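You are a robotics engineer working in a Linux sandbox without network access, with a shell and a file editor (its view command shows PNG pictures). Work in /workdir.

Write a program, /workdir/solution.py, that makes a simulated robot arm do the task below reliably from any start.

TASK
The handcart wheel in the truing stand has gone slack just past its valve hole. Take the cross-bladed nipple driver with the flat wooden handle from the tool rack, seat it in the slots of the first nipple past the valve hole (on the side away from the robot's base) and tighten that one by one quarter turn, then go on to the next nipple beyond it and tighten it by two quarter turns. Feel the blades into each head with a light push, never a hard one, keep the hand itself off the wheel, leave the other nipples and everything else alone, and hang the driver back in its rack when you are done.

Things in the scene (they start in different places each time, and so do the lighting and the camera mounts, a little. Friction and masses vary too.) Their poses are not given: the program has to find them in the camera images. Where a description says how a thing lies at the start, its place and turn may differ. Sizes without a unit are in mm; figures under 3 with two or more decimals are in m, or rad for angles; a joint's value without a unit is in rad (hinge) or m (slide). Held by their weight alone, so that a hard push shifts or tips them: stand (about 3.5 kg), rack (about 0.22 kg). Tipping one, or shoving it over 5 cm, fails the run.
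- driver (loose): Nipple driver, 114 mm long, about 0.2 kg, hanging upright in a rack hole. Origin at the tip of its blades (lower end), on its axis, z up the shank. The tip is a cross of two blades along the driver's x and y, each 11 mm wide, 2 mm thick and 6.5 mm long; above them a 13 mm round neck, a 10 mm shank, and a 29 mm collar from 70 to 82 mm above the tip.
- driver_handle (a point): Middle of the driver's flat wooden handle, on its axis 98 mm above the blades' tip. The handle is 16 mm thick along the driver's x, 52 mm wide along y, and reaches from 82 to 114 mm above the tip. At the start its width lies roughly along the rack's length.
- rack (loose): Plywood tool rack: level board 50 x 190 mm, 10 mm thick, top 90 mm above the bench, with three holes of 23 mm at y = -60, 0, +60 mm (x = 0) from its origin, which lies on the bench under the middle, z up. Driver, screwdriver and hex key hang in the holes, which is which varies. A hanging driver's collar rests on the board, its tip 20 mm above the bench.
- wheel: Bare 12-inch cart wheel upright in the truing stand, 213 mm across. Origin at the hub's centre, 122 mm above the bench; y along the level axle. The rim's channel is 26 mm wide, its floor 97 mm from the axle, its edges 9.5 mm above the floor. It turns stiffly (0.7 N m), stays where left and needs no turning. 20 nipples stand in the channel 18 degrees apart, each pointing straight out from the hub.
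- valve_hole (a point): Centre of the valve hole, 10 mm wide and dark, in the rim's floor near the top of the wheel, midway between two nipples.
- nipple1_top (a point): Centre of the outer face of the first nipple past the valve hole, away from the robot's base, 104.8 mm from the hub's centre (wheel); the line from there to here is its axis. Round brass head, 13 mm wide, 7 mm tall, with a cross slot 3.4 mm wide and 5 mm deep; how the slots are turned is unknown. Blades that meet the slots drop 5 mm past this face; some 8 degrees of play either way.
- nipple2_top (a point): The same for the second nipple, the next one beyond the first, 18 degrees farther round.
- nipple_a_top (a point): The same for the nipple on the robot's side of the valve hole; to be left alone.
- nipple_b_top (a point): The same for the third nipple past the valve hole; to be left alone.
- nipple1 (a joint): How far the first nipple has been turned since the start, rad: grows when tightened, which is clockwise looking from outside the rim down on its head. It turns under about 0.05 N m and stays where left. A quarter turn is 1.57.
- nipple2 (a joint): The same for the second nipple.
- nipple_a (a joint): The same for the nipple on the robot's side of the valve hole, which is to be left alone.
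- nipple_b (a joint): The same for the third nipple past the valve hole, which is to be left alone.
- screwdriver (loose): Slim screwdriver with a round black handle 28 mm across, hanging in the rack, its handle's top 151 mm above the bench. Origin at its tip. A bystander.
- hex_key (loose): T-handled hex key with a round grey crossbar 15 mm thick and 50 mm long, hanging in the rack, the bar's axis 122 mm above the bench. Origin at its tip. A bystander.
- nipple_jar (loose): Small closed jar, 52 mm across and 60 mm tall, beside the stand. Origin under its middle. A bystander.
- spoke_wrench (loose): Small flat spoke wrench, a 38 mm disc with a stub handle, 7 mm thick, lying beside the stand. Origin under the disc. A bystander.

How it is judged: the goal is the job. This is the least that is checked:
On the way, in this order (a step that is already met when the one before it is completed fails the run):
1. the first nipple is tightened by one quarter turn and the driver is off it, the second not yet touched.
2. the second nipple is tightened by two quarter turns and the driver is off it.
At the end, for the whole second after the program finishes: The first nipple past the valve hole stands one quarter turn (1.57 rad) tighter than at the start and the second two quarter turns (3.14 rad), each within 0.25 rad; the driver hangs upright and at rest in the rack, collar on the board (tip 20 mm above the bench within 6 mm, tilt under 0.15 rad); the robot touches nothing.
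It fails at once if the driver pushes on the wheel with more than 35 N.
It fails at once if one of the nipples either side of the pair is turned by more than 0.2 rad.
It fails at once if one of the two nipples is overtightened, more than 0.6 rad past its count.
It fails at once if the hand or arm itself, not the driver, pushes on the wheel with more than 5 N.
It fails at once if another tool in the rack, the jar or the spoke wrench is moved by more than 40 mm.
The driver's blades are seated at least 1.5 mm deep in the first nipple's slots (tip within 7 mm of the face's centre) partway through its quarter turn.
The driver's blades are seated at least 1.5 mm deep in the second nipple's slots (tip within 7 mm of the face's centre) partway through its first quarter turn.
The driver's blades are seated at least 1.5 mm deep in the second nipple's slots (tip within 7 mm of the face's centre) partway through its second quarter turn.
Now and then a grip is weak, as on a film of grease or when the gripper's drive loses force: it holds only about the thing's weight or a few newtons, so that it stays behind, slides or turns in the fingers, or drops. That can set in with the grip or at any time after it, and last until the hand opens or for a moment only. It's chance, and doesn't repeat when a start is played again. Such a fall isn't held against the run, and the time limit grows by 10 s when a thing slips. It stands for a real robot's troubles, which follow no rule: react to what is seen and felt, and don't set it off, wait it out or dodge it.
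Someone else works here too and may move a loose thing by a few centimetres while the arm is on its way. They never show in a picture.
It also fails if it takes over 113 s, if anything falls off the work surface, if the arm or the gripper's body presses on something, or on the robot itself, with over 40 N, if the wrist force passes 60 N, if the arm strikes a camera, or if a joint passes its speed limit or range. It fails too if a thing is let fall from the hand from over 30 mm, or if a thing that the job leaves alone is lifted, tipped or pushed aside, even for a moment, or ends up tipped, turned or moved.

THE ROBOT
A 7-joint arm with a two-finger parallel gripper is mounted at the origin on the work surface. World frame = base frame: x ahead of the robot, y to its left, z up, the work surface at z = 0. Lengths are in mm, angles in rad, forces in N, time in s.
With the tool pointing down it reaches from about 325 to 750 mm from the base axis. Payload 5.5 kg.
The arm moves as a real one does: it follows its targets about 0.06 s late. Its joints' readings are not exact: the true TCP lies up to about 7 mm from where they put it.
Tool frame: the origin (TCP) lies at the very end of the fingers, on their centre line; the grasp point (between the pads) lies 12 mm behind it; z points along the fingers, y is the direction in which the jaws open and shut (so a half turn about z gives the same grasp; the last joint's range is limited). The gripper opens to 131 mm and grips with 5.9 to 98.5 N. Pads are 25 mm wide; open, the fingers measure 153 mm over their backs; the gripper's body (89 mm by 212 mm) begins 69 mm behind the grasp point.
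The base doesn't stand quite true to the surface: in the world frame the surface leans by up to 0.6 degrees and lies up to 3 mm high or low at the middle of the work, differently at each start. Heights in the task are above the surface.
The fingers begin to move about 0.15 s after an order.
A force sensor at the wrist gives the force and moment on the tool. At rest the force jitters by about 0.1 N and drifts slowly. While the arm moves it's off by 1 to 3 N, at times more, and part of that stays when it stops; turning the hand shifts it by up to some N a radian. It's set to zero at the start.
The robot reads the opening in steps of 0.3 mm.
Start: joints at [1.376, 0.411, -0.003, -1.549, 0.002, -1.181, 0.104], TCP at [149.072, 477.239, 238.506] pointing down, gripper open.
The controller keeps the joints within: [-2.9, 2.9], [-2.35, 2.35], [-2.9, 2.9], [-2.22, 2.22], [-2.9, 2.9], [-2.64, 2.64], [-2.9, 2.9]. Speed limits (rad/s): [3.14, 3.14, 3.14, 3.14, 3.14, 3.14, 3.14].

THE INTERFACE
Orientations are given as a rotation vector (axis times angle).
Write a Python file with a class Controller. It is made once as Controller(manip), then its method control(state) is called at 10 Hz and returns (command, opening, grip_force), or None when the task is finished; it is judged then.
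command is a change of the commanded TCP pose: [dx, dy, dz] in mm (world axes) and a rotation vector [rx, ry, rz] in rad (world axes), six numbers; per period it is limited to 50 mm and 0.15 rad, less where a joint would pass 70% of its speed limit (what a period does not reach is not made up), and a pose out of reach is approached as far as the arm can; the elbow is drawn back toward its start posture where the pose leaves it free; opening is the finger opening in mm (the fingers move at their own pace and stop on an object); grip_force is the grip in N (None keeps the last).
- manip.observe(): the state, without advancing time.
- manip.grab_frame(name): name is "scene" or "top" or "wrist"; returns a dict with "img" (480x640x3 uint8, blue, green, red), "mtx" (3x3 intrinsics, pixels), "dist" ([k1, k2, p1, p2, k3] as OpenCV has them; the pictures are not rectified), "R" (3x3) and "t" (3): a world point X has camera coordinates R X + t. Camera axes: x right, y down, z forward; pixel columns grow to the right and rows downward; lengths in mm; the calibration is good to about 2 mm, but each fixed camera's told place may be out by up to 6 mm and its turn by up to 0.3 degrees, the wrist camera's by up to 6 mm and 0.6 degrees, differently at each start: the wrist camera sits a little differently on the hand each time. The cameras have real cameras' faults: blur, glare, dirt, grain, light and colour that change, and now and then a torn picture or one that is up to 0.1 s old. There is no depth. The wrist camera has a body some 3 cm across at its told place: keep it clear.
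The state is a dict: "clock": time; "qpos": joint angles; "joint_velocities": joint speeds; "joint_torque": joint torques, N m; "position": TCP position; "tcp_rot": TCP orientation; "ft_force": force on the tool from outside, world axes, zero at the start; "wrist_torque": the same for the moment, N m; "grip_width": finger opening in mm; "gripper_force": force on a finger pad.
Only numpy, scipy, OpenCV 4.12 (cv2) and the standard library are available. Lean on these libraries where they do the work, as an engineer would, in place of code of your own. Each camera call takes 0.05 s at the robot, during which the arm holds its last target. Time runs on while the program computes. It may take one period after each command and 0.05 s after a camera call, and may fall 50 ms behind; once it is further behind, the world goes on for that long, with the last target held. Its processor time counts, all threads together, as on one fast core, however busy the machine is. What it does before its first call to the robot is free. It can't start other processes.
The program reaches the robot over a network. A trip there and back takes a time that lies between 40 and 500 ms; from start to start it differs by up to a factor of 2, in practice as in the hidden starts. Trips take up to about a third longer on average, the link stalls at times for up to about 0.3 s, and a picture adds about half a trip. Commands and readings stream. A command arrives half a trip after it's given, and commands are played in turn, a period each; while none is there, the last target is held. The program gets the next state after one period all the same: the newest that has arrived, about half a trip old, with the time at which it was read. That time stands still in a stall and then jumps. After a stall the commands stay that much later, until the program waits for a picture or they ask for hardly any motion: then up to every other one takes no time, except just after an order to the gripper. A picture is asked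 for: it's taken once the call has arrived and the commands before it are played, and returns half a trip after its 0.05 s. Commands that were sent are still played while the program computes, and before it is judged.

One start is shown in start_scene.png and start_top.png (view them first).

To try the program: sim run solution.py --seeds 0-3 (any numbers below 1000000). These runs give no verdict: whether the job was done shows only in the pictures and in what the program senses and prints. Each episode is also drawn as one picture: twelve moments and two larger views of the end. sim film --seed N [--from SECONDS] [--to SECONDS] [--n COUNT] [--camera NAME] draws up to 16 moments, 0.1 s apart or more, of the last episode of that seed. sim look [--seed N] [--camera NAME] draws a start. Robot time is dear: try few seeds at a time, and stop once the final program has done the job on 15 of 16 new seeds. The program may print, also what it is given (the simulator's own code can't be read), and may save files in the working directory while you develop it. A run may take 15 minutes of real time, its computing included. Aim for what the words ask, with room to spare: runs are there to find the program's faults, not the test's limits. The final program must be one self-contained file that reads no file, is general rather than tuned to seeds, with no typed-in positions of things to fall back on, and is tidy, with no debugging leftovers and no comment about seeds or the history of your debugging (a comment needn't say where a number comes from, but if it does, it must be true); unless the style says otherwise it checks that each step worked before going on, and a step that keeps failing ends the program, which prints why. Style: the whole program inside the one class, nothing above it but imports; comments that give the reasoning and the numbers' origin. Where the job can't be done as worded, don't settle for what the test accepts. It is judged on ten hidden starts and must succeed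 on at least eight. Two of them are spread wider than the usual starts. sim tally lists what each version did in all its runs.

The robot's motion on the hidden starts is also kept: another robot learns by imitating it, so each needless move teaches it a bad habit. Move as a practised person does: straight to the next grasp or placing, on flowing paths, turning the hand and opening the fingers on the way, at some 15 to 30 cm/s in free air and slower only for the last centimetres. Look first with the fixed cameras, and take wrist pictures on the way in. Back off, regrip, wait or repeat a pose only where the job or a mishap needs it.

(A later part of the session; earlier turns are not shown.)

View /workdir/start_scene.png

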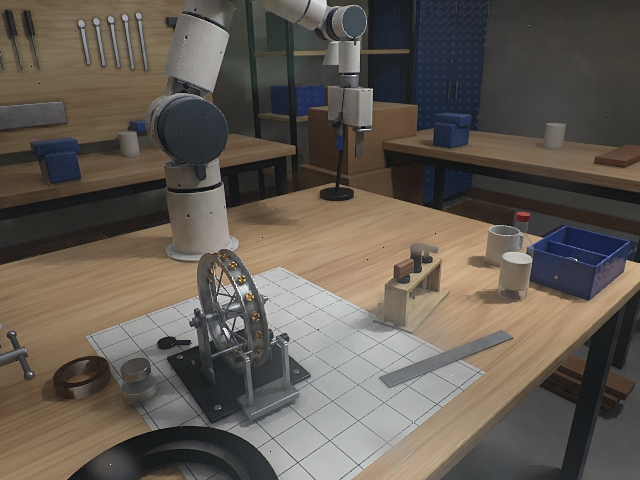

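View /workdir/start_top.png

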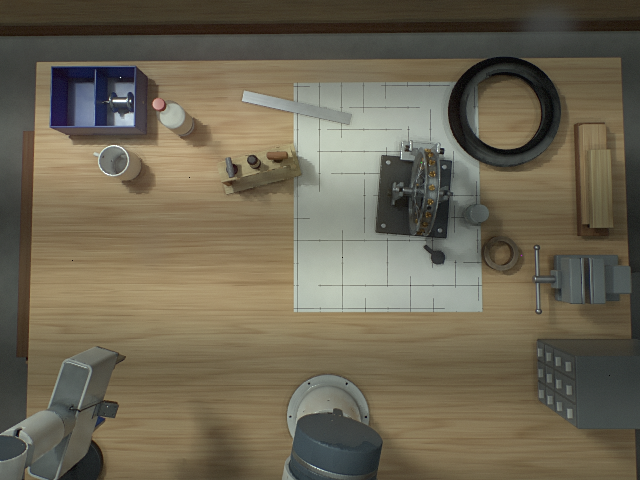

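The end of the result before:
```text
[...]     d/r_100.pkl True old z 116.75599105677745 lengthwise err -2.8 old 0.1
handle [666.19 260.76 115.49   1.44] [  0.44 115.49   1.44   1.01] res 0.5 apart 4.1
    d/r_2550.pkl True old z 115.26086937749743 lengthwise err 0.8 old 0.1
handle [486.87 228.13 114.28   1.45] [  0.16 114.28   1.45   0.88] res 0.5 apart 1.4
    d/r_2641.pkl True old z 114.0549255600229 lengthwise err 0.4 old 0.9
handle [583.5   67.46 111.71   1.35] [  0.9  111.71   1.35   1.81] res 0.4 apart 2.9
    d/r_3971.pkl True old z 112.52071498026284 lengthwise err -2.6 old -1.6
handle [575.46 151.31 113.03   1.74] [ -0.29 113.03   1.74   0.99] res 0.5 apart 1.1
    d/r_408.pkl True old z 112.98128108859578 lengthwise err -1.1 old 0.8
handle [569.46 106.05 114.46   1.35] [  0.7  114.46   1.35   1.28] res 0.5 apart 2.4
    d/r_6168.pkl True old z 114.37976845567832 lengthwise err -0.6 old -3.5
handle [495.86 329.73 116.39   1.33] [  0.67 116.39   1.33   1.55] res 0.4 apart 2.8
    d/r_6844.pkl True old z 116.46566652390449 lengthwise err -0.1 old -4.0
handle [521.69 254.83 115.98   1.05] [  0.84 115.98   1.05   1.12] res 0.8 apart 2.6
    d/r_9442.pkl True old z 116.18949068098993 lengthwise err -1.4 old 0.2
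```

```bash
cd /workdir && cat -n solution.py | sed -n 1,420p
```

```bash
cd /workdir && cat -n solution.py | sed -n '421,$p'; cat mkdev.py; cat show.py; cat plot.py
```

```text
     1	import itertools
     2	
     3	import cv2
     4	import numpy as np
     5	from scipy import ndimage
     6	from scipy.optimize import least_squares
     7	from scipy.spatial.transform import Rotation
     8	
     9	
    10	class Controller:
    11	    """Tightens two spoke nipples with the cross-bladed driver and hangs it back.
    12	
    13	    The blades have only 0.7 mm to spare in the slots, far less than the arm or the told camera
    14	    poses are good for. So the wrist camera is made to see both the driver's neck and the nipple,
    15	    and the arm is trusted only for the last two centimetres between them.
    16	
    17	    The job is one generator that yields a command per period. Every pose is that of the driver,
    18	    held or not: the place of its tip, its axis (tip to handle) and its spin about that axis.
    19	    Units are mm, rad, N and s.
    20	    """
    21	
    22	    class Stop(Exception):
    23	        """A step keeps failing: the program ends and says why."""
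    24	
    25	    class Slip(Exception):
    26	        """The driver has moved in the fingers or left them."""
    27	
    28	    # From the task's description.
    29	    UP = np.array([0.0, 0.0, 1.0])
    30	    PITCH = np.radians(18)      # between nipples
    31	    FACE = 104.8                # hub to a nipple's face
    32	    SLOT = 5.0                  # depth of the slots
    33	    HUB = 122.0                 # hub above the bench
    34	    HANDLE = 98.0               # tip to the middle of the handle
    35	    COLLAR = 70.0               # tip to the underside of the collar
    36	    HANGING = 20.0              # tip above the bench in the rack
    37	
    38	    # Gripped squarely, the handle hides the tip from the wrist camera. With the pads near the
    39	    # camera's end of the handle and the hand 4 degrees askew, half of the neck shows. The
    40	    # fingertips end 90 mm above the tip, 8 mm short of the collar.
    41	    SKEW = Rotation.from_euler("y", 4, degrees=True).as_matrix()
    42	    GRIP_TIP = np.array([-4.0, 0.0, 90.0])
    43	    GRIP_FORCE = 70.0
    44	    CLEAR_OPENING = 50.0        # 17 mm beside each face of the handle
    45	
    46	    # From a fit of the arm's links to its joint readings: the shoulder's height, the wrist's
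    47	    # place behind the TCP, and how far apart they can be before the elbow has to swing out.
    48	    SHOULDER = np.array([0.0, 0.0, 355.0])
    49	    WRIST = np.array([0.0, 0.0, -384.0])
    50	    STRETCH = 792.0
    51	
    52	    # The hand turns this much before the nipple follows: the 8 degrees of play plus wind-up,
    53	    # measured by comparing the slots before and after a turn.
    54	    LOST_MOTION = np.radians(12)
    55	
    56	    def __init__(self, manip):
    57	        self.manip = manip
    58	        self.state = None
    59	        self.fresh = True
    60	        self.opening, self.force = self.CLEAR_OPENING, self.GRIP_FORCE
    61	        self.tip = self.GRIP_TIP.copy()     # the driver's tip in the tool frame
    62	        self.holding = False
    63	        self.steps = self.job()
    64	
    65	    def control(self, state):
    66	        self.fresh = self.state is None or state["clock"] > self.state["clock"]
    67	        self.state = state
    68	        try:
    69	            return next(self.steps), self.opening, self.force
    70	        except StopIteration:
    71	            return None
    72	        except self.Stop as reason:
    73	            print("Stopped:", reason)
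    74	            return None
    75	
    76	    def say(self, text):
    77	        print(f"{self.state['clock']:5.1f} s  {text}")
    78	
    79	    # ------------------------------------------------------------------ the job
    80	
    81	    def job(self):
    82	        self.survey()
    83	        self.first_slots, self.turned = {}, {0: 0.0, 1: 0.0}
    84	        self.finished = set()
    85	        for _ in range(4):
    86	            try:
    87	                yield from self.take_driver()
    88	                yield from self.tighten_both()
    89	                yield from self.hang_driver()
    90	                self.say("done")
    91	                return
    92	            except self.Slip as what:
    93	                self.say(f"slip: {what}")
    94	                yield from self.recover()
    95	        raise self.Stop("the driver keeps slipping")
    96	
    97	    def survey(self):
    98	        """Rough places from the top camera; the wrist camera's true mount from the fingers."""
    99	        for _ in range(3):
   100	            frame = self.manip.grab_frame("top")
   101	            self.wheel, wheel_seen = self.find_wheel(frame)
   102	            self.home, self.rack_yaw, driver_seen = self.find_driver(frame)
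   103	            if wheel_seen and driver_seen:
   104	                break
   105	        else:
   106	            raise self.Stop("the top camera shows no wheel or no driver")
   107	        for _ in range(3):
   108	            frame = self.manip.grab_frame("wrist")
   109	            state = self.manip.observe()
   110	            if self.calibrate(frame, state):
   111	                break
   112	        else:
   113	            raise self.Stop("the wrist camera does not show the fingers")
   114	        self.tcp, self.hand = state["position"].copy(), Rotation.from_rotvec(state["tcp_rot"]).as_matrix()
   115	        driver = self.hand @ self.SKEW
   116	        self.at, self.axis = self.tcp + self.hand @ self.tip, -driver[:, 2]
   117	        self.spin = self.spin_towards(self.axis, driver[:, 0])
   118	
   119	    def take_driver(self):
   120	        self.opening, self.force = self.CLEAR_OPENING, self.GRIP_FORCE
   121	        self.tip_is(self.GRIP_TIP)
   122	        spin = self.spin_at_rack()
   123	        # The handle's height takes two views: one from 90 mm short, on the way in, and one from
   124	        # above, with the fingertips 40 mm over the tallest tool.
   125	        aside = np.cross(self.UP, self.level(spin))
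   126	        aside *= 90 * np.sign(aside @ (self.at - self.home))
   127	        views = []
   128	        for shift in (aside + 20 * self.UP, 0, aside / 2, 0, -aside / 2):
   129	            yield from self.move(self.home + 80 * self.UP - 20 * self.level(spin) + shift, self.UP, spin)
   130	            frame = yield from self.look()
   131	            handle, seen = self.spot_handle(frame, self.home, spin)
   132	            if not seen:
   133	                continue
   134	            self.home[:2], spin = handle[:2], handle[3]
   135	            views = views[-1:] + [(frame, handle)]
   136	            if len(views) == 2:
   137	                handle, seen = self.fit_handle(views)
   138	                if seen:
   139	                    break
   140	        else:
   141	            raise self.Stop("the wrist camera cannot place the driver's handle")
   142	        self.home, self.rack_yaw = handle[:3] - self.HANDLE * self.UP, handle[3]
   143	        yield from self.move(self.home, self.UP, handle[3], via=[self.home + 45 * self.UP], speed=150)
   144	        yield from self.wait(1)
   145	        self.opening = 0.0
   146	        for _ in range(20):
   147	            yield from self.wait(1)
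   148	            if self.state["gripper_force"] > 0.5 * self.force and self.state["grip_width"] < 18:
   149	                break
   150	        if not 14.5 < self.state["grip_width"] < 17.5:
   151	            raise self.Slip("the fingers did not close on the 16 mm handle")
   152	        self.holding = True
   153	        # The jaws centre the handle across them; along them it stays where it hung.
   154	        self.tip_is(self.read_hand().T @ (self.home - self.state["position"]) * [1, 0, 1])
   155	        # Straight up until the tip is above the other tools. There the neck is seen against bare board.
   156	        top = self.home + 150 * self.UP
   157	        yield from self.move(top - 8 * self.level(self.spin), self.UP, self.spin, via=[top, top], speed=220)
   158	        for _ in range(2):
   159	            frame = yield from self.look()
   160	            tip, seen = self.fit_neck(frame, self.tip)
   161	            if seen and np.linalg.norm(tip - self.tip) < 4:
   162	                break
   163	        else:
   164	            raise self.Slip("the driver's neck is not where it should be")
   165	        self.say(f"holding the driver, tip at {tip.round(1)} in the hand")
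   166	        self.tip_is(tip)
   167	
   168	    def tighten_both(self):
   169	        if len(self.finished) == 2:
   170	            return
   171	        # With the rim lying across the picture, six nipples and the valve hole are in view.
   172	        across = self.wheel[3] + np.pi / 2
   173	        goal = self.on_wheel(0.4, self.FACE + 40) - 22 * self.level(across)
   174	        bend = np.r_[0.9 * self.at[:2] + 0.1 * goal[:2], goal[2] + 20]
   175	        yield from self.move(goal, self.nipple_frame(0.4)[:, 2], across, via=[bend])
   176	        for _ in range(3):
   177	            frame = yield from self.look()
   178	            if self.fit_wheel(frame):
   179	                break
   180	        else:
   181	            raise self.Stop("the wrist camera cannot place the nipples")
   182	        self.slots = {k: self.fit_head(frame, k)[1] for k in (0, 1)}
   183	        for k in (0, 1):
   184	            if k not in self.finished:
   185	                yield from self.tighten(k)
   186	
   187	    def tighten(self, k):
   188	        count = (k + 1) * np.pi / 2
   189	        for _ in range(5):
   190	            before = self.turned[k]
   191	            yield from self.sight_nipple(k, count - before)
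   192	            contact = yield from self.seat(k)
   193	            if contact == "face":
   194	                contact = yield from self.feel_for_slots(k)
   195	            if contact in ("floor", "unsure"):
   196	                yield from self.turn(k, count - before, contact == "floor")
   197	            yield from self.withdraw(k)
   198	            yield from self.check_turn(k)
   199	            if abs(count - self.turned[k]) < 0.15:
   200	                self.finished.add(k)
   201	                return
   202	            if contact == "unsure" and abs(self.turned[k] - before) < 0.15:
   203	                self.lower_face(k, self.SLOT)
   204	        raise self.Stop(f"nipple {k + 1} will not come to its count")
   205	
   206	    def spin_for_slots(self, k, around):
   207	        frame = self.nipple_frame(k)
   208	        slot = frame[:, :2] @ [np.cos(self.slots[k]), np.sin(self.slots[k])]
   209	        return self.near(self.spin_towards(frame[:, 2], slot), around, np.pi / 2)
   210	
   211	    def measure_head(self, frame, k):
   212	        """Puts the wheel's model exactly on this nipple's line of sight and reads its slots."""
   213	        for _ in range(3):
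   214	            pixel, self.slots[k], seen = self.fit_head(frame, k)
   215	            face = self.on_wheel(k)
   216	            shift = self.at_height(frame, pixel, face[2])[0] - face
   217	            self.wheel[:3] += shift
   218	            if np.linalg.norm(shift) < 1.2:
   219	                return seen
   220	        return False
   221	
   222	    def sight_nipple(self, k, angle):
   223	        """Stops just short of the nipple, blades turned to its slots, and looks past the neck at it."""
   224	        # The cross fits every quarter turn: take the nearest fit from which the last joint, which
   225	        # runs against the spin, stays within 2.6 rad over the whole turn.
   226	        joint = self.state["qpos"][6]
   227	        start = np.clip(joint, -2.5 + np.pi / 4, 2.6 - np.pi / 4 - max(angle, 0) - self.LOST_MOTION)
   228	        axis, spin = self.nipple_frame(k)[:, 2], self.spin_for_slots(k, self.spin + joint - start)
   229	        goal = self.on_wheel(k, self.FACE + 13) - 15 * self.driver_frame(axis, spin)[:, 0]
   230	        yield from self.move(goal, axis, spin, speed=120)
   231	        for _ in range(3):
   232	            frame = yield from self.look(4)
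   233	            if self.measure_head(frame, k):
   234	                break
   235	        else:
   236	            raise self.Stop(f"the slots of nipple {k + 1} cannot be seen")
   237	        self.first_slots.setdefault(k, self.slots[k])
   238	
   239	    def height(self, k):
   240	        """The tip's height above the nipple's face, by the arm's readings."""
   241	        return (self.read_tip() - self.on_wheel(k)) @ self.nipple_frame(k)[:, 2]
   242	
   243	    def lower_face(self, k, depth):
   244	        """Touch has shown the face to be this much lower than thought; it stays on its line of sight."""
   245	        self.wheel[:3] -= depth * self.sight
   246	
   247	    def seat(self, k):
   248	        """Lowers the blades until they touch, and tells what they touch."""
   249	        axis, spin, centre = self.nipple_frame(k)[:, 2], self.spin_for_slots(k, self.spin), self.on_wheel(k)
   250	        # Pictures give the nipple's distance only to a few mm. Coming down the line of sight, the
   251	        # tip meets the centre of the face wherever on that line it is.
   252	        self.sight = self.hand_for(centre, axis, spin) @ (self.mount[1] - self.tip)
   253	        self.sight /= self.sight @ axis
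   254	        height, trim, waited, idle, inside = 7.0, np.zeros(3), 0, [], False
   255	        yield from self.move(centre + height * self.sight, axis, spin, speed=80)
   256	        while height > -self.SLOT - 7:
   257	            if len(idle) < 9:
   258	                idle.append(self.read_load())
   259	                self.zero = np.median(idle[-5:], axis=0)
   260	            push, side, _ = self.felt(axis)
   261	            if push > (2.5 if inside else 1.8):
   262	                break
   263	            # That line is 18 degrees off the axis, so in the slots it soon meets a wall.
   264	            if not inside and len(idle) == 9 and np.linalg.norm(side) > 0.6 + 0.5 * abs(push):
   265	                inside = True
   266	                self.say(f"wall at {self.height(k):.1f}")
   267	                trim += 0.4 * (self.sight - axis) / np.linalg.norm(self.sight - axis)
   268	            if self.fresh and inside:
   269	                trim += 0.04 * side + 0.2 * (self.sight - axis)
   270	                height -= 0.2
   271	            elif self.fresh:
   272	                # The joints' friction leaves the tip up to 2 mm off its target; the readings show that.
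   273	                error = centre + self.height(k) * self.sight - self.read_tip()
   274	                trim += 0.1 * np.clip(error, -1.5, 1.5) * (len(idle) > 3)
   275	                if 1.5 < height < 2.5 and np.linalg.norm(error) > 0.4 and waited < 15:
   276	                    waited += 1
   277	                else:
   278	                    # At 2 mm/s the link's delay and the arm's 10 N/mm add up to a push of 10 N or so.
   279	                    height -= 0.3 if height > 4 else 0.2
   280	            yield self.put(centre + height * self.sight + trim, axis, spin)
   281	        else:
   282	            self.say(f"nipple {k + 1}: nothing under the blades")
   283	            return None
   284	        height = self.height(k)
   285	        contact = "floor" if inside else "face" if height > -2.5 else "unsure"
   286	        self.say(f"nipple {k + 1}: touch at {height:.1f} mm, {contact}")
   287	        self.lower_face(k, -height - self.SLOT * (contact != "face"))
   288	        return contact
   289	
   290	    def feel_for_slots(self, k):
   291	        """Slides the blades on the face in a widening spiral, under a light push, until they drop in."""
   292	        axis = self.nipple_frame(k)[:, 2]
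   293	        plane = self.driver_frame(axis, self.spin)[:, :2]
   294	        start, spin, phase, radius = self.at.copy(), self.spin, 0.0, 0.0
   295	        for _ in range(150):
   296	            (push, side, _), depth = self.felt(axis), -self.height(k)
   297	            if depth > 3 and push > 2.5:
   298	                self.lower_face(k, depth - self.SLOT)
   299	                self.say(f"nipple {k + 1}: the blades have dropped in")
   300	                return "floor"
   301	            if depth > self.SLOT + 3 or radius > 4 or push > 25:
   302	                break
   303	            if self.fresh:
   304	                if push < 3.5:
   305	                    start -= 0.2 * axis
   306	                else:
   307	                    phase += 0.3 * (depth < 1.5)
   308	                if depth > 1.5:
   309	                    start += 0.04 * side
   310	            radius = 0.75 * np.sqrt(phase)
   311	            yield self.put(start + plane @ [np.cos(phase), np.sin(phase)] * radius, axis, spin)
   312	        self.say(f"nipple {k + 1}: slots not found")
   313	        return None
   314	
   315	    def turn(self, k, angle, seated):
   316	        """Turns the nipple clockwise by this angle, for as long as it is felt to follow."""
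   317	        axis, start, spin, before = self.nipple_frame(k)[:, 2], self.at.copy(), self.spin, self.turned[k]
   318	        sweep, hand = angle + np.sign(angle) * self.LOST_MOTION, self.read_hand()
   319	        # As the joints reverse, their friction lets the tip sink by up to 3 mm. Backing off the
   320	        # slots' floor by that much keeps the push light. A leaning driver has less depth to spare.
   321	        spare = 5.5 * np.linalg.norm(np.cross(self.hand @ self.SKEW[:, 2], axis))
   322	        give, ease, twists, gripping = np.zeros(3), (2.6 - spare) * seated, [], False
   323	        for share in self.ramp(abs(sweep) / 0.7, 3):
   324	            (push, side, twist), depth = self.felt(axis), -self.height(k)
   325	            if not seated and depth > self.SLOT + 1 and push < 3:
   326	                self.lower_face(k, self.SLOT)
   327	                seated, depth = True, depth - self.SLOT
   328	            if self.fresh:
   329	                give += 0.03 * side - 0.02 * give
   330	                if push > (4 if seated else 12):
   331	                    ease = min(ease + 0.15, 4)
   332	                elif depth < 3 and push < 2:
   333	                    ease -= 0.2
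   334	            # Past the play, a nipple that follows resists with 0.05 N m; bare blades feel a fifth of that.
   335	            swept = Rotation.from_matrix(self.read_hand() @ hand.T).magnitude()
   336	            twists.append((swept, twist * np.sign(angle)))
   337	            if not gripping and swept > 0.55:
   338	                at, felt = np.array(twists).T
   339	                rise = felt[at > 0.3].mean() - felt[at < 0.08].mean()
   340	                self.say(f"twist {rise:.3f}")
   341	                if rise < 0.02:
   342	                    self.turned[k] = (before + self.turned[k]) / 2
   343	                    self.say(f"nipple {k + 1} does not follow the blades")
   344	                    return
   345	                seated = gripping = True
   346	            if gripping and depth < 0.7:
   347	                self.say(f"nipple {k + 1}: the blades have ridden out")
   348	                return
   349	            self.turned[k] = before + np.sign(angle) * max(share * abs(sweep) - self.LOST_MOTION, 0)
   350	            yield self.put(start + give + ease * axis, axis, spin - share * sweep)
   351	
   352	    def withdraw(self, k):
   353	        axis = self.nipple_frame(k)[:, 2]
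   354	        clear = self.at + 22 * axis
   355	        goal = self.on_wheel(k, self.FACE + 20) - 14 * self.driver_frame(axis, self.spin)[:, 0]
   356	        yield from self.move(goal, axis, self.spin, via=[clear, clear], speed=70)
   357	
   358	    def check_turn(self, k):
   359	        for _ in range(3):
   360	            frame = yield from self.look(2)
   361	            if self.measure_head(frame, k):
   362	                break
   363	        else:
   364	            raise self.Stop(f"the slots of nipple {k + 1} cannot be seen")
   365	        self.turned[k] = self.near(self.first_slots[k] - self.slots[k], self.turned[k], np.pi / 2)
   366	        self.say(f"nipple {k + 1} stands {self.turned[k]:.2f} rad tighter")
   367	
   368	    def hang_driver(self, slipped=False):
   369	        spin = self.spin_at_rack()
   370	        for back in (8, 8, 40):
   371	            goal = self.home + 150 * self.UP - back * self.level(spin)
   372	            far = np.linalg.norm(goal[:2] - self.at[:2]) > 60
   373	            bend = np.r_[0.9 * goal[:2] + 0.1 * self.at[:2], self.at[2] + 45]
   374	            yield from self.move(goal, self.UP, spin, via=[bend] if far else [])
   375	            frame = yield from self.look()
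   376	            hole, seen = self.find_hole(frame, self.home + self.COLLAR * self.UP)
   377	            if seen:
   378	                break
   379	        else:
   380	            raise self.Stop("the rack's free hole cannot be seen")
   381	        self.say(f"hole {(hole - self.home).round(1)}")
   382	        self.home[:2] = hole[:2]
   383	        margin = 25 if slipped else 4
   384	        mouth = self.home + 135 * self.UP
   385	        yield from self.move(self.home + margin * self.UP, self.UP, spin, via=[mouth] * 3, speed=150)
   386	        self.force = 10.0
   387	        yield from self.wait(2)
   388	        self.zero = self.read_load()
   389	        while self.felt(self.UP)[0] < 2.0 and self.at[2] > self.home[2] - 5:
   390	            yield self.put(self.at - (1.0 if slipped else 0.4) * self.fresh * self.UP, self.UP, spin)
   391	        yield from self.let_go()
   392	        frame = yield from self.look(1)
   393	        handle, seen = self.spot_handle(frame, self.home, self.spin)
   394	        if not seen or np.linalg.norm(handle[:2] - self.home[:2]) > 10:
   395	            raise self.Stop("the driver does not hang in its hole")
   396	
   397	    def let_go(self):
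   398	        self.holding, self.opening = False, self.CLEAR_OPENING
   399	        for _ in range(20):
   400	            yield from self.wait(1)
   401	            if self.state["grip_width"] > 22:
   402	                break
   403	        up = self.at + 50 * self.UP
   404	        yield from self.move(self.home + 80 * self.UP - 20 * self.level(self.spin), self.UP, self.spin, via=[up], speed=200)
   405	
   406	    def recover(self):
   407	        if self.holding:
   408	            yield from self.hang_driver(slipped=True)
   409	        else:
   410	            self.opening = self.CLEAR_OPENING
   411	            yield from self.move(np.r_[self.at[:2], max(self.at[2], self.home[2] + 80)], self.UP, self.spin)
   412	
   413	    # ------------------------------------------------------------------ motion and touch
   414	
   415	    @staticmethod
   416	    def near(angle, to, period):
   417	        return to + (angle - to + period / 2) % period - period / 2
   418	
   419	    @staticmethod
   420	    def level(yaw):
```

```text
   421	        return np.array([np.cos(yaw), np.sin(yaw), 0.0])
   422	
   423	    def driver_frame(self, axis, spin):
   424	        swing = Rotation.from_quat(np.r_[np.cross(self.UP, axis), np.linalg.norm(axis) + axis[2]])
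   425	        return (swing * Rotation.from_euler("xz", [np.pi, spin])).as_matrix()
   426	
   427	    def spin_towards(self, axis, direction):
   428	        x, y, _ = direction @ self.driver_frame(axis, 0.0)
   429	        return -np.arctan2(y, x)
   430	
   431	    def spin_at_rack(self):
   432	        """Of the two ways round the handle, the nearer one that keeps the last joint in range."""
   433	        bearing = np.arctan2(self.home[1], self.home[0])
   434	        spins = self.near(self.rack_yaw, self.spin, np.pi) + np.array([0, -np.pi, np.pi, -2 * np.pi, 2 * np.pi])
   435	        return min(spins[np.abs(bearing - spins + 0.15) < 2.5], key=lambda s: abs(s - self.spin))
   436	
   437	    def hand_for(self, at, axis, spin):
   438	        """The hand's orientation for this driver pose, leant toward the base if the arm is too short."""
   439	        hand = self.driver_frame(axis, spin) @ self.SKEW.T
   440	        pivot = np.cross(at, self.UP)
   441	        pivot /= np.linalg.norm(pivot)
   442	        leans = np.linspace(0.5, 0, 26)
   443	        wrists = at + Rotation.from_rotvec(leans[:, None] * pivot).apply(hand @ (self.WRIST - self.tip))
   444	        lean = np.interp(self.STRETCH, np.linalg.norm(wrists - self.SHOULDER, axis=1), leans)
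   445	        return Rotation.from_rotvec(lean * pivot).as_matrix() @ hand
   446	
   447	    def put(self, at, axis, spin):
   448	        """The command that takes the driver to this pose."""
   449	        if self.holding and self.state["grip_width"] < 12:
   450	            self.holding = False
   451	            raise self.Slip("the fingers are empty")
   452	        self.at, self.axis, self.spin = at, axis, spin
   453	        hand = self.hand_for(at, axis, spin)
   454	        tcp = at - hand @ self.tip
   455	        command = np.r_[tcp - self.tcp, Rotation.from_matrix(hand @ self.hand.T).as_rotvec()]
   456	        self.tcp, self.hand = tcp, hand
   457	        return command
   458	
   459	    def tip_is(self, tip):
   460	        self.tip = np.array(tip)
   461	        self.at = self.tcp + self.hand @ self.tip
   462	
   463	    @staticmethod
   464	    def ramp(seconds, ease):
   465	        """Shares of a move that would take this long at full speed, easing in and out over some periods."""
   466	        n = int(np.ceil(10 * seconds)) + ease
   467	        speed = np.minimum(1, np.minimum(np.arange(1, n + 1), np.arange(n, 0, -1)) / (ease + 1))
   468	        shares = np.cumsum(speed * speed * (3 - 2 * speed))
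   469	        return shares / shares[-1]
   470	
   471	    def move(self, to, axis, spin, via=(), speed=280):
   472	        """One flowing move along the Bezier curve drawn toward the via points."""
   473	        curve, u = np.array([[self.at, *via, to]]), np.linspace(0, 1, 200)[:, None, None]
   474	        while curve.shape[1] > 1:
   475	            curve = curve[:, :-1] * (1 - u) + curve[:, 1:] * u
   476	        curve = curve[:, 0]
   477	        way = np.r_[0, np.cumsum(np.linalg.norm(np.diff(curve, axis=0), axis=1))]
   478	        axis0, spin0 = self.axis, self.spin
   479	        seconds = max(way[-1] / speed, abs(spin - spin0) / 1.3, np.linalg.norm(axis - axis0) / 0.35)
   480	        for share in self.ramp(seconds, 5 if seconds > 0.4 else 3):
   481	            at = np.array([np.interp(share * way[-1], way, c) for c in curve.T])
   482	            yield self.put(at, axis0 + share * (axis - axis0), spin0 + share * (spin - spin0))
   483	
   484	    def wait(self, periods):
   485	        for _ in range(periods):
   486	            yield np.zeros(6)
   487	
   488	    def look(self, settle=3):
   489	        """A wrist picture with the camera's true pose. It may be 0.1 s old, so the arm settles first."""
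   490	        yield from self.wait(settle)
   491	        frame = self.manip.grab_frame("wrist")
   492	        hand = frame["R"].T @ self.told_mount[0]
   493	        tcp = self.eye(frame) - hand @ self.told_mount[1]
   494	        # Commands are increments, so an error in their sum would stay. Friction explains up to 2 mm.
   495	        if np.linalg.norm(tcp - self.tcp) > 2.5:
   496	            self.tcp = tcp
   497	            self.tip_is(self.tip)
   498	        if Rotation.from_matrix(hand @ self.hand.T).magnitude() > 0.015:
   499	            self.hand = hand
   500	        R = self.mount[0] @ hand.T
   501	        return dict(frame, R=R, t=-R @ (tcp + hand @ self.mount[1]), hand=hand, tcp=tcp)
   502	
   503	    def read_hand(self):
   504	        return Rotation.from_rotvec(self.state["tcp_rot"]).as_matrix()
   505	
   506	    def read_tip(self):
   507	        return self.state["position"] + self.read_hand() @ self.tip
   508	
   509	    def read_load(self):
   510	        return np.r_[self.state["ft_force"], self.state["wrist_torque"]]
   511	
   512	    def felt(self, axis):
   513	        """Push along the axis, side force and clockwise twist (N m) at the tip, since the last zeroing.
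   514	
   515	        The side force comes from the moment, which is far quieter than the force reading. Their
   516	        ratio in contact puts the tip 0.33 m from the sensor.
   517	        """
   518	        load, hand = self.read_load() - self.zero, self.read_hand()
   519	        moment = load[3:] - np.cross(hand[:, :2] @ self.tip[:2] / 1000, load[:3])
   520	        side = np.cross(moment, hand[:, 2]) / 0.33
   521	        push = load[:3] @ axis
   522	        side += (load[:3] @ hand[:, 2]) * hand[:, 2]
   523	        return push, side - (side @ axis) * axis, -moment @ hand[:, 2]
   524	
   525	    # ------------------------------------------------------------------ camera geometry
   526	
   527	    @staticmethod
   528	    def project(frame, points):
   529	        """cv2.projectPoints without its Jacobian, which is too slow for whole plan views."""
   530	        points = np.asarray(points, float)
   531	        x, y, z = (points.reshape(-1, 3) @ frame["R"].T + frame["t"]).T
   532	        x, y = x / z, y / z
   533	        k1, k2, p1, p2, k3 = np.ravel(frame["dist"])
   534	        r2 = x * x + y * y
   535	        gain = 1 + r2 * (k1 + r2 * (k2 + r2 * k3))
   536	        u = x * gain + 2 * p1 * x * y + p2 * (r2 + 2 * x * x)
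   537	        v = y * gain + 2 * p2 * x * y + p1 * (r2 + 2 * y * y)
   538	        pixels = np.c_[u, v] * np.diag(frame["mtx"])[:2] + frame["mtx"][:2, 2]
   539	        return pixels.reshape(points.shape[:-1] + (2,))
   540	
   541	    @staticmethod
   542	    def eye(frame):
   543	        return -frame["R"].T @ frame["t"]
   544	
   545	    def at_height(self, frame, pixels, z):
   546	        flat = cv2.undistortPoints(np.asarray(pixels, float).reshape(-1, 1, 2), frame["mtx"], frame["dist"])[:, 0]
   547	        rays, eye = np.c_[flat, np.ones(len(flat))] @ frame["R"], self.eye(frame)
   548	        return eye + rays * (z - eye[2]) / rays[:, 2:]
   549	
   550	    def plan_view(self, frame, image, xs, ys, z):
   551	        """The image laid out on the level plane at height z; rows run along x."""
   552	        x, y = np.meshgrid(xs, ys, indexing="ij")
   553	        pixels = self.project(frame, np.dstack([x, y, np.full(x.shape, float(z))]))
   554	        return cv2.remap(image, pixels.astype(np.float32), None, cv2.INTER_LINEAR, borderMode=cv2.BORDER_REPLICATE)
   555	
   556	    @staticmethod
   557	    def log_colours(frame, blur):
   558	        """Blue, green and red as logarithms, whose differences do not depend on the light."""
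   559	        return np.log(cv2.GaussianBlur(frame["img"].astype(np.float32), (0, 0), blur) + 12).transpose(2, 0, 1)
   560	
   561	    @staticmethod
   562	    def sample(image, pixels):
   563	        return ndimage.map_coordinates(image, [pixels[..., 1], pixels[..., 0]], order=1, mode="nearest")
   564	
   565	    @staticmethod
   566	    def peak(values):
   567	        """The index of the maximum, refined by a parabola."""
   568	        i = int(np.clip(np.argmax(values), 1, len(values) - 2))
   569	        a, b, c = values[i - 1:i + 2]
   570	        return i + float(np.clip(0.5 * (a - c) / min(a - 2 * b + c, -1e-12), -1, 1))
   571	
   572	    def slopes(self, image, points, normals, reach):
   573	        """The image's slope along each normal, every quarter pixel from -reach to reach."""
   574	        steps = np.arange(-reach, reach + 0.1, 0.25)[:, None, None]
   575	        sideways = np.arange(-1, 2)[:, None] * (normals @ [[0, 1], [-1, 0]])[:, None, None]
   576	        profiles = self.sample(image, points[:, None, None] + steps * normals[:, None, None] + sideways).mean(2)
   577	        return 4 * ndimage.gaussian_filter1d(profiles, 2.5, axis=1, order=1, mode="nearest")
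   578	
   579	    def edges(self, slopes, points, normals):
   580	        offsets = np.array([self.peak(s) for s in slopes]) - (slopes.shape[1] - 1) / 2
   581	        return points + 0.25 * offsets[:, None] * normals
   582	
   583	    def calibrate(self, frame, state):
   584	        """Corrects the told camera mount until the pads' corners are where the picture has them."""
   585	        hand = Rotation.from_rotvec(state["tcp_rot"]).as_matrix()
   586	        turn, place = frame["R"] @ hand, hand.T @ (self.eye(frame) - state["position"])
   587	        green = np.log(frame["img"][..., 1].astype(np.float32) + 40)
   588	
   589	        def view(x):
   590	            R = Rotation.from_rotvec([0, 0, x[3]]).as_matrix() @ turn
   591	            return dict(frame, R=R, t=-R @ (place + x[:3]))
   592	
   593	        def edge(points, direction):
   594	            # The dark pad ends where it gets brighter fastest; 22 pixels cover the mount's error.
   595	            slope = self.slopes(green, points, np.tile(direction, (len(points), 1)), 22).mean(0)
   596	            return direction * (0.25 * self.peak(slope) - 22)
   597	
   598	        # The blue part of a pad measures 23 mm across in the pictures.
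   599	        corners = np.array([[11.5, -0.5, 0], [11.5, 0.5, 0]]) * [1, state["grip_width"], 1]
   600	        seen = []
   601	        for corner in corners:
   602	            inward = np.array([-np.sign(corner[1]), 0.0])
   603	            near, far = self.project(view(np.zeros(4)), [corner, corner - [23, 0, 0]])
   604	            along = (far - near) / np.linalg.norm(far - near)
   605	            near = near + edge(near + np.arange(18, 30, 3)[:, None] * along, inward)
   606	            seen.append(near + edge(near[None] - 3 * inward, -along))
   607	        x = least_squares(lambda x: (self.project(view(x), corners) - seen).ravel(), np.zeros(4)).x
   608	        self.told_mount, self.mount = (turn, place), (view(x)["R"], place + x[:3])
   609	        return np.abs(x[:3]).max() < 10 and abs(x[3]) < 0.02
   610	
   611	    # ------------------------------------------------------------------ seeing the rack and the driver
   612	
   613	    @staticmethod
   614	    def contrast(image, inside, around):
   615	        kernel = inside / inside.sum() - around / around.sum()
   616	        return np.clip(cv2.filter2D(image, -1, kernel.astype(np.float32)), 0, None)
   617	
   618	    def bar_contrast(self, image, cells, yaw, length, width):
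   619	        along = np.abs(cells[0] * np.cos(yaw) + cells[1] * np.sin(yaw)) - length / 2
   620	        across = np.abs(cells[1] * np.cos(yaw) - cells[0] * np.sin(yaw)) - width / 2
   621	        outside = np.maximum(along, across)
   622	        return self.contrast(image, outside < -2, (outside > 3) & (outside < 11))
   623	
   624	    def handle_score(self, red, black, cells, yaw):
   625	        """0 to 1: a reddish bar with the dark collar showing on both sides of it."""
   626	        along = np.abs(cells[0] * np.cos(yaw) + cells[1] * np.sin(yaw))
   627	        across = np.abs(cells[1] * np.cos(yaw) - cells[0] * np.sin(yaw))
   628	        radius = np.hypot(along, across)
   629	        board = (radius > 19) & (along < 26) & (across > 10) & (across < 23)
   630	        collar = self.contrast(black, (radius < 14.5) & (across > 8), board)
   631	        return np.tanh(self.bar_contrast(red, cells, yaw, 52, 16) / 0.15) * np.tanh(collar / 0.25)
   632	
   633	    def find_driver(self, frame):
   634	        """The best row of three within reach: red handle, black disc and grey crossbar, in any order."""
   635	        b, g, r = self.log_colours(frame, 0.7)
   636	        step = 2.5
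   637	        xs, ys = np.arange(150, 850, step), np.arange(-650, 650, step)
   638	        cells = np.mgrid[-16:17, -16:17] * step
   639	        radius, reach = np.hypot(*cells), np.hypot(xs[:, None], ys)
   640	        red, grey, collars, knob = (self.plan_view(frame, image, xs, ys, z)
   641	                                    for image, z in ((r - g, 128), (b - r, 122), (-r, 104), (-r, 138)))
   642	        screwdriver = self.contrast(knob, radius < 11, (radius > 20) & (radius < 30))
   643	        screwdriver = cv2.dilate(np.tanh(screwdriver / 0.6), None)
   644	        found = []
   645	        for yaw in np.radians(np.arange(0, 180, 10)):
   646	            handle = self.handle_score(red, collars, cells, yaw) * ((reach > 280) & (reach < 800))
   647	            key = cv2.dilate(np.tanh(self.bar_contrast(grey, cells, yaw + np.pi / 2, 46, 15) / 0.25), None)
   648	            pitch = 60 / step * self.level(yaw)[:2]
   649	            for own, first, second in itertools.permutations((-1, 0, 1)):
   650	                score = handle
   651	                for other, hole in ((screwdriver, first), (key, second)):
   652	                    score = score * np.roll(other, np.round((own - hole) * pitch).astype(int), (0, 1))
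   653	                i, j = np.unravel_index(score.argmax(), score.shape)
   654	                found.append((score[i, j], xs[i], ys[j], yaw))
   655	        score, x, y, yaw = max(found)
   656	        return np.array([x, y, self.HANGING]), yaw, score > 0.04
   657	
   658	    def spot_handle(self, frame, guess, yaw):
   659	        """The handle's middle and yaw in one wrist picture, within 10 cm of a guess."""
   660	        b, g, r = self.log_colours(frame, 1.0)
   661	        step, height = 1.5, guess[2] + self.HANDLE
   662	        xs, ys = guess[:2, None] + np.arange(-100, 100, step)
   663	        cells = np.mgrid[-26:27, -26:27] * step
   664	        red, black = self.plan_view(frame, r - g, xs, ys, height + 6), self.plan_view(frame, -r, xs, ys, height - 18)
   665	        yaws = yaw + np.radians(np.arange(-42, 43, 6))
   666	        scores = np.array([self.handle_score(red, black, cells, y) for y in yaws])
   667	        k, i, j = np.unravel_index(scores.argmax(), scores.shape)
   668	        return np.array([xs[i], ys[j], height, yaws[k]]), scores.max() > 0.35
   669	
   670	    def handle_sides(self, frame, pose):
< truncated lines 251-342 >
...xes of nipple k (0: the first past the valve hole): x along the rim, z out from the hub.
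   763	
   764	        A wheel is its hub's x, y, z, its yaw, and the first nipple's angle from the top.
   765	        """
   766	        wheel = self.wheel if wheel is None else wheel
   767	        return Rotation.from_euler("yz", [wheel[4] + k * self.PITCH, wheel[3]]).as_matrix()
   768	
   769	    def on_wheel(self, k, radius=FACE, wheel=None):
   770	        wheel = self.wheel if wheel is None else wheel
   771	        return wheel[:3] + radius * self.nipple_frame(k, wheel)[:, 2]
   772	
   773	    def find_wheel(self, frame):
   774	        """The best arc of seven brass spots, and the dark valve hole in one of its gaps."""
   775	        b, g, r = self.log_colours(frame, 0.6)
   776	        heads, scale = 101.0, frame["mtx"][0, 0] / (self.eye(frame)[2] - 222)
   777	
   778	        def spots(image, size):
   779	            return cv2.GaussianBlur(image, (0, 0), size * scale) - cv2.GaussianBlur(image, (0, 0), 2.2 * size * scale)
   780	
   781	        def radial(yaw, angle):
   782	            yaw, angle = np.broadcast_arrays(yaw, angle)
   783	            return np.stack([np.sin(angle) * np.cos(yaw), np.sin(angle) * np.sin(yaw), np.cos(angle)], -1)
   784	
   785	        # Any two yellow spots one pitch apart may be the two nipples astride the top.
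   786	        brass = spots((r + g) / 2 - b, 3.5)
   787	        v, u = np.nonzero(brass == ndimage.maximum_filter(brass, 5))
   788	        points = self.at_height(frame, np.c_[u, v][np.argsort(-brass[v, u])], self.HUB + heads)
   789	        reach = np.hypot(points[:, 0], points[:, 1])
   790	        points = points[(reach > 250) & (reach < 850) & (points[:, 0] > 150)][:120]
   791	        gap = points[None] - points[:, None]
   792	        outward = np.einsum("ijk,ik->ij", gap, points) > 0
   793	        i, j = np.nonzero(outward & (np.abs(np.linalg.norm(gap, axis=2) - 31) < 5))
   794	        if len(i) == 0:
   795	            return None, False
   796	        yaw = (np.arctan2(gap[i, j, 1], gap[i, j, 0])[:, None] + np.linspace(-0.14, 0.14, 5))[..., None]
   797	        phase = np.linspace(-self.PITCH, 0, 7)
   798	        hub = (points[i] + points[j])[:, None, None] / 2 - heads * radial(yaw, phase + self.PITCH / 2)
   799	        hub[..., 2] = self.HUB
   800	        angles = np.arange(-3, 4) * self.PITCH
   801	        on, between = (self.sample(brass, self.project(
   802	            frame, hub[..., None, :] + heads * radial(yaw[..., None], phase[:, None] + angles + shift)))
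   803	            for shift in (0, self.PITCH / 2))
   804	        score = np.sort(on - between, -1)[..., :5].mean(-1)
   805	        pair, turn, step = np.unravel_index(score.argmax(), score.shape)
   806	        x = np.r_[hub[pair, turn, step, :2], yaw[pair, turn, 0], phase[step]]
   807	
   808	        def model(x, angles, radius):
   809	            return self.project(frame, np.r_[x[:2], self.HUB] + radius * radial(x[2], x[3] + angles))
   810	
   811	        window = np.mgrid[-3:4, -3:4].reshape(2, -1).T * scale
   812	        for _ in range(2):
   813	            seen = model(x, angles, heads)
   814	            for _ in range(3):
   815	                weight = np.clip(self.sample(brass, seen[:, None] + 2 * window), 0, None) ** 2 + 1e-9
   816	                seen = seen + weight @ (2 * window) / weight.sum(1, keepdims=True)
   817	            x = least_squares(lambda x: (model(x, angles, heads) - seen).ravel(), x,
   818	                              loss="soft_l1", f_scale=0.4, x_scale=[1, 1, 0.01, 0.01]).x
   819	        gaps = angles + self.PITCH / 2
   820	        gaps = gaps[np.abs(gaps + x[3]) < 0.75]
   821	        dark = self.sample(-spots((b + g + r) / 3, 2.5), model(x, gaps, 97)[:, None] + 0.4 * window).max(1)
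   822	        wheel = np.r_[x[:2], self.HUB, x[2], x[3] + gaps[dark.argmax()] + self.PITCH / 2]
   823	        return wheel, score.max() > 0.025 and dark.max() > 0.04
   824	
   825	    def head_pixel(self, frame, brass, wheel, k):
   826	        """The middle of a head, where its cylinder's silhouette best parts brass from grey."""
   827	        axis, middle = self.nipple_frame(k, wheel)[:, 2], self.on_wheel(k, self.FACE - 3.5, wheel)
   828	        angles = np.linspace(0, 2 * np.pi, 32, endpoint=False)
   829	        sight = middle - self.eye(frame)
   830	        out = np.cross(sight, np.c_[np.cos(angles), np.sin(angles)] @ frame["R"][:2])
   831	        out /= np.linalg.norm(out, axis=1, keepdims=True)
   832	        radial = out - np.outer(out @ axis, axis)
   833	        radial /= np.linalg.norm(radial, axis=1, keepdims=True)
   834	        outline = middle + 6.5 * radial + 3.5 * np.outer(np.tanh(20 * out @ axis), axis)
   835	        shifts = 0.25 * np.mgrid[-16:17, -16:17].transpose(1, 2, 0)[:, :, None]
   836	        inner, outer = (self.sample(brass, self.project(frame, outline + s * out) + shifts) for s in (-1.3, 1.3))
   837	        score = (inner - outer).mean(2)
   838	        i, j = np.unravel_index(score.argmax(), score.shape)
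   839	        return self.project(frame, middle) + 0.25 * (np.array([self.peak(score[:, j]), self.peak(score[i])]) - 16)
   840	
   841	    def fit_wheel(self, frame):
   842	        """Places the wheel from the four heads that face the wrist camera; the others merge with reflections."""
   843	        wheel, seen = self.find_wheel(frame)
   844	        if not seen or np.linalg.norm(wheel[:2] - self.wheel[:2]) > 70:
   845	            return False
   846	        b, g, r = self.log_colours(frame, 0.7)
   847	        heads = range(-1, 3)
   848	        # The hub's height above the rack and the top camera's angle are each about as good as
   849	        # these four heads, so they count as measurements too.
   850	        height, angle = self.home[2] - self.HANGING + self.HUB, self.near(self.wheel[4], wheel[4], self.PITCH)
   851	        for _ in range(3):
   852	            seen = [self.head_pixel(frame, (r + g) / 2 - b, wheel, k) for k in heads]
   853	
   854	            def misfit(w):
   855	                pixels = self.project(frame, [self.on_wheel(k, self.FACE - 3.5, w) for k in heads])
   856	                return np.r_[(pixels - seen).ravel(), 0.25 * (w[2] - height), 30 * (w[4] - angle)]
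   857	
   858	            fit = least_squares(misfit, wheel, loss="soft_l1", x_scale=[1, 1, 1, 0.01, 0.01])
   859	            wheel = fit.x
   860	        self.say(f"wheel {wheel.round(2)} res {fit.fun.round(1)}")
   861	        if np.abs(fit.fun[:8]).max() > 2.5:
   862	            return False
   863	        self.wheel = wheel
   864	        return True
   865	
   866	    def fit_head(self, frame, k):
   867	        """The pixel of a head's face centre and the angle of its slots.
   868	
   869	        The head is ray-cast into face, slot walls, slot floor, side and background. Their colours
   870	        depend on the light, so for every shift and angle they are found by linear regression, and
   871	        the shift and angle that leave the least unexplained win.
   872	        """
   873	        axes, centre = self.nipple_frame(k), self.on_wheel(k)
   874	        eye = axes.T @ (self.eye(frame) - centre)
   875	        sight = eye / np.linalg.norm(eye)
   876	        across = np.cross([0, 1, 0], sight) / np.hypot(sight[0], sight[2])
   877	        plane = np.array([across, np.cross(sight, across)])
   878	        step, slack = 0.3, 7
   879	        grid = np.mgrid[-34:35, -34:35] * step
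   880	        spots = grid.transpose(1, 2, 0) @ plane - [0, 0, 3.5]
   881	        pixels = self.project(frame, centre + spots @ axes.T).astype(np.float32)
   882	        patch = cv2.remap(frame["img"].astype(np.float32), pixels, None, cv2.INTER_CUBIC)
   883	        patch = patch @ np.array([[-1, 0.3, 0.7], [0.1, 0.25, 0.15]]).T      # yellowness, brightness
   884	        # Where each ray is, every half millimetre down the 7 mm head; the slots end at level 10.
   885	        depths = np.linspace(0, 7, 15)[:, None, None] + spots[..., 2]
   886	        x, y = ((spots[..., i] - depths * sight[i] / sight[2]).astype(np.float32) for i in (0, 1))
   887	        radius = np.hypot(x, y)
   888	        inside = np.clip((6.5 - radius) / step + 0.5, 0, 1)
   889	        used = (radius.min(0) < 8)[::2, ::2]
   890	        rows, cols = np.nonzero(used)
   891	        shifts = np.arange(2 * slack + 1)
   892	        padded = np.pad(patch, ((slack, slack), (slack, slack), (0, 0)), mode="edge")
   893	        colours = padded[2 * rows[:, None, None] + shifts[:, None], 2 * cols[:, None, None] + shifts]
   894	        colours = colours.reshape(len(rows), -1)
   895	        blur = 0.9 * np.linalg.norm(eye) / frame["mtx"][0, 0] / step
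   896	        p, q = grid / 6.5
   897	        back, angles, cost = 1 - inside.max(0), np.radians(np.arange(0, 90, 7.5)), []
   898	        for angle in angles:
   899	            a = np.abs(x[:11] * np.cos(angle) + y[:11] * np.sin(angle))
   900	            b = np.abs(y[:11] * np.cos(angle) - x[:11] * np.sin(angle))
   901	            solid = np.maximum.accumulate(inside[:11] * np.clip((np.minimum(a, b) - 1.7) / step + 0.5, 0, 1))
   902	            walls = np.diff(solid, axis=0) * inside[:10]
   903	            wall_a, wall_b = (walls * (a < b)[1:]).sum(0), (walls * (a >= b)[1:]).sum(0)
   904	            face, floor = solid[0], (1 - solid[-1]) * inside[10]
   905	            side = 1 - back - face - wall_a - wall_b - floor
   906	            parts = [face, face * p, face * q, wall_a, wall_b, floor, side, side * p, side * q,
   907	                     back, back * p, back * q, back * p * q, back * (p * p - q * q)]
   908	            A = np.stack([cv2.GaussianBlur(m.astype(float), (0, 0), blur)[::2, ::2][used] for m in parts], 1)
   909	            fitted = A @ np.linalg.solve(A.T @ A + 0.05 * np.eye(len(parts)), A.T @ colours)
   910	            cost.append(((colours - fitted) ** 2).mean(0).reshape(len(shifts), len(shifts), 2).sum(2))
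   911	        cost = np.array(cost)
   912	        t, i, j = np.unravel_index(cost.argmin(), cost.shape)
   913	        shift = (np.array([self.peak(-cost[t, :, j]), self.peak(-cost[t, i])]) - slack) * step
   914	        by_angle = cost.min((1, 2))
   915	        angle = angles[t] + (self.peak(-by_angle.take([t - 1, t, t + 1], mode="wrap")) - 1) * angles[1]
   916	        explained = 1 - cost.min() / patch[::2, ::2][used].var(0).sum()
   917	        self.say(f"head {k} {shift.round(2)} {np.degrees(angle):.1f} q {explained:.2f} {by_angle.max() / by_angle.min():.2f}")
   918	        return (self.project(frame, centre + axes @ (shift @ plane)), angle,
   919	                explained > 0.7 and by_angle.max() > 1.2 * by_angle.min())
import sys
s=open('solution.py').read()
s+='''

import pickle, sys, traceback
np.set_printoptions(suppress=True,linewidth=200)
Base = Controller
class Controller(Base):
    def __init__(s, m):
        s.log=[]; s.pics=[]; s.key=None
        class M:
            def observe(_): return m.observe()
            def grab_frame(_, n):
                f=m.grab_frame(n)
                if s.key is None: s.key=int(abs(f['t'][0]*1000))%10000; print('key',s.key)
                s.pics.append(dict(f,name=n,i=len(s.log),where='start',st=m.observe())); return f
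        super().__init__(M())
    def stack(s):
        g=s.steps; n=[]
        while g is not None: n.append(g.gi_code.co_name); g=g.gi_yieldfrom
        return n
    def look(s,*a):
        f=yield from super().look(*a)
        s.pics[-1]=dict(f,name='wrist',i=len(s.log),where=s.log[-1]['tag'],tip=s.tip.copy(),wheel=s.wheel.copy(),home=s.home.copy(),mount=s.mount); return f
    def control(s, st):
        try: r=super().control(st)
        except Exception: traceback.print_exc(file=sys.stdout); r=None
        if r is None or st["clock"]>108 or np.linalg.norm(st["ft_force"])>25 or "hang_driver" in s.stack(): pickle.dump((s.log,s.pics),open('/workdir/d/r_%d.pkl'%s.key,'wb'))
        if r is not None: s.log.append(dict(st,tag='/'.join(x for x in s.stack()[1:] if x!='tighten_both'),tcp=s.tcp.copy(),hand=s.hand.copy(),tip=s.tip.copy(),zero=getattr(s,'zero',None),wheel=s.wheel.copy(),axis=s.axis.copy(),spin=s.spin,cmd=r[0]))
        return r
'''
if len(sys.argv)>1: s+=open(sys.argv[1]).read()
open('dev.py','w').write(s)
import pickle,sys,numpy as np
from scipy.spatial.transform import Rotation as Ro
np.set_printoptions(precision=1,suppress=True,linewidth=220,floatmode='fixed',sign=' ')
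log,pics=pickle.load(open('d/r_%s.pkl'%sys.argv[1],'rb'))
for i,l in enumerate(log):
    if float(sys.argv[2])<=l['clock']<=float(sys.argv[3]) and i%int(sys.argv[4])==0:
        print(i,'%.1f'%l['clock'],l['tag'],'cmd',l['tcp']+l['hand']@l['tip'],'act',l['position']+Ro.from_rotvec(l['tcp_rot']).apply(l['tip']),'F',l['ft_force'],'%.1f %.0f'%(l['grip_width'],l['gripper_force']),l['qpos'][[2,3,6]])
import pickle,sys,numpy as np,cv2
from scipy.spatial.transform import Rotation as Ro
from solution import Controller as C
c=C(None); rows=[]
def panel(t,ys,lo,hi,title,tags,H=150,W=940):
    im=np.full((H,W,3),255,np.uint8); X=lambda t_:((t_-t[0])/(t[-1]-t[0]+1e-9)*(W-1)).astype(int); Y=lambda y:np.clip((hi-y)/(hi-lo)*H,0,H-1).astype(int)
    for g in np.linspace(lo,hi,7): cv2.line(im,(0,int(Y(g))),(W,int(Y(g))),(225,225,225)); cv2.putText(im,'%g'%round(g,3),(0,int(Y(g))+4),0,.35,(0,0,0))
    for i in range(1,len(t)):
        if tags[i]!=tags[i-1]: cv2.line(im,(int(X(t[i])),0),(int(X(t[i])),H),(170,170,170))
    for y,col in zip(ys.T,[(0,0,255),(0,160,0),(255,0,0),(0,0,0),(200,0,200)]): cv2.polylines(im,[np.c_[X(t),Y(y)].astype(np.int32)],False,col)
    cv2.putText(im,title,(40,12),0,.45,(0,0,0)); return im
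for key in sys.argv[1:]:
    log,pics=pickle.load(open('d/r_%s.pkl'%key,'rb')); segs=[];cur=[]
    for l in log:
        if any(x in l['tag'].split('/') for x in('seat','turn','withdraw')) and l['zero'] is not None: cur.append(l)
        elif cur: segs.append(cur); cur=[]
    row=[]
    for s in segs[:2]:
        s=[l for l in s if l['tag']!='tighten/seat/move']; w=s[-1]['wheel']; k=int(np.argmin([np.linalg.norm(s[0]['position']+s[0]['hand']@s[0]['tip']-c.on_wheel(k,wheel=w)) for k in (0,1)])); N=c.nipple_frame(k,w); o=c.on_wheel(k,wheel=w)
        t=np.arange(len(s))*.1; tags=[l['tag'] for l in s]; R=[Ro.from_rotvec(l['tcp_rot']).as_matrix() for l in s]
        pos=np.array([N.T@(l['position']+r@l['tip']-o) for l,r in zip(s,R)]); cmd=np.array([N.T@(l['tcp']+l['hand']@l['tip']-o) for l in s])
        F=[];tw=[]
        for l in s:
            c.state,c.zero,c.tip=l,l['zero'],l['tip']; q=c.felt(N[:,2]); F.append(np.r_[(N.T@q[1])[:2],q[0]]); tw.append(c.felt(N[:,2])[2])
        row.append(np.vstack([panel(t,np.c_[pos,cmd[:,2]],-9,9,'%s n%d pos %.1fs'%(key,k,t[-1]),tags),panel(t,np.array(F),-6,18,'F',tags),panel(t,np.array(tw)[:,None],-.04,.08,'twist',tags)]))
    rows.append(np.hstack(row+[row[0]*0]*(2-len(row))))
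cv2.imwrite('z1.png',np.vstack(rows))
```

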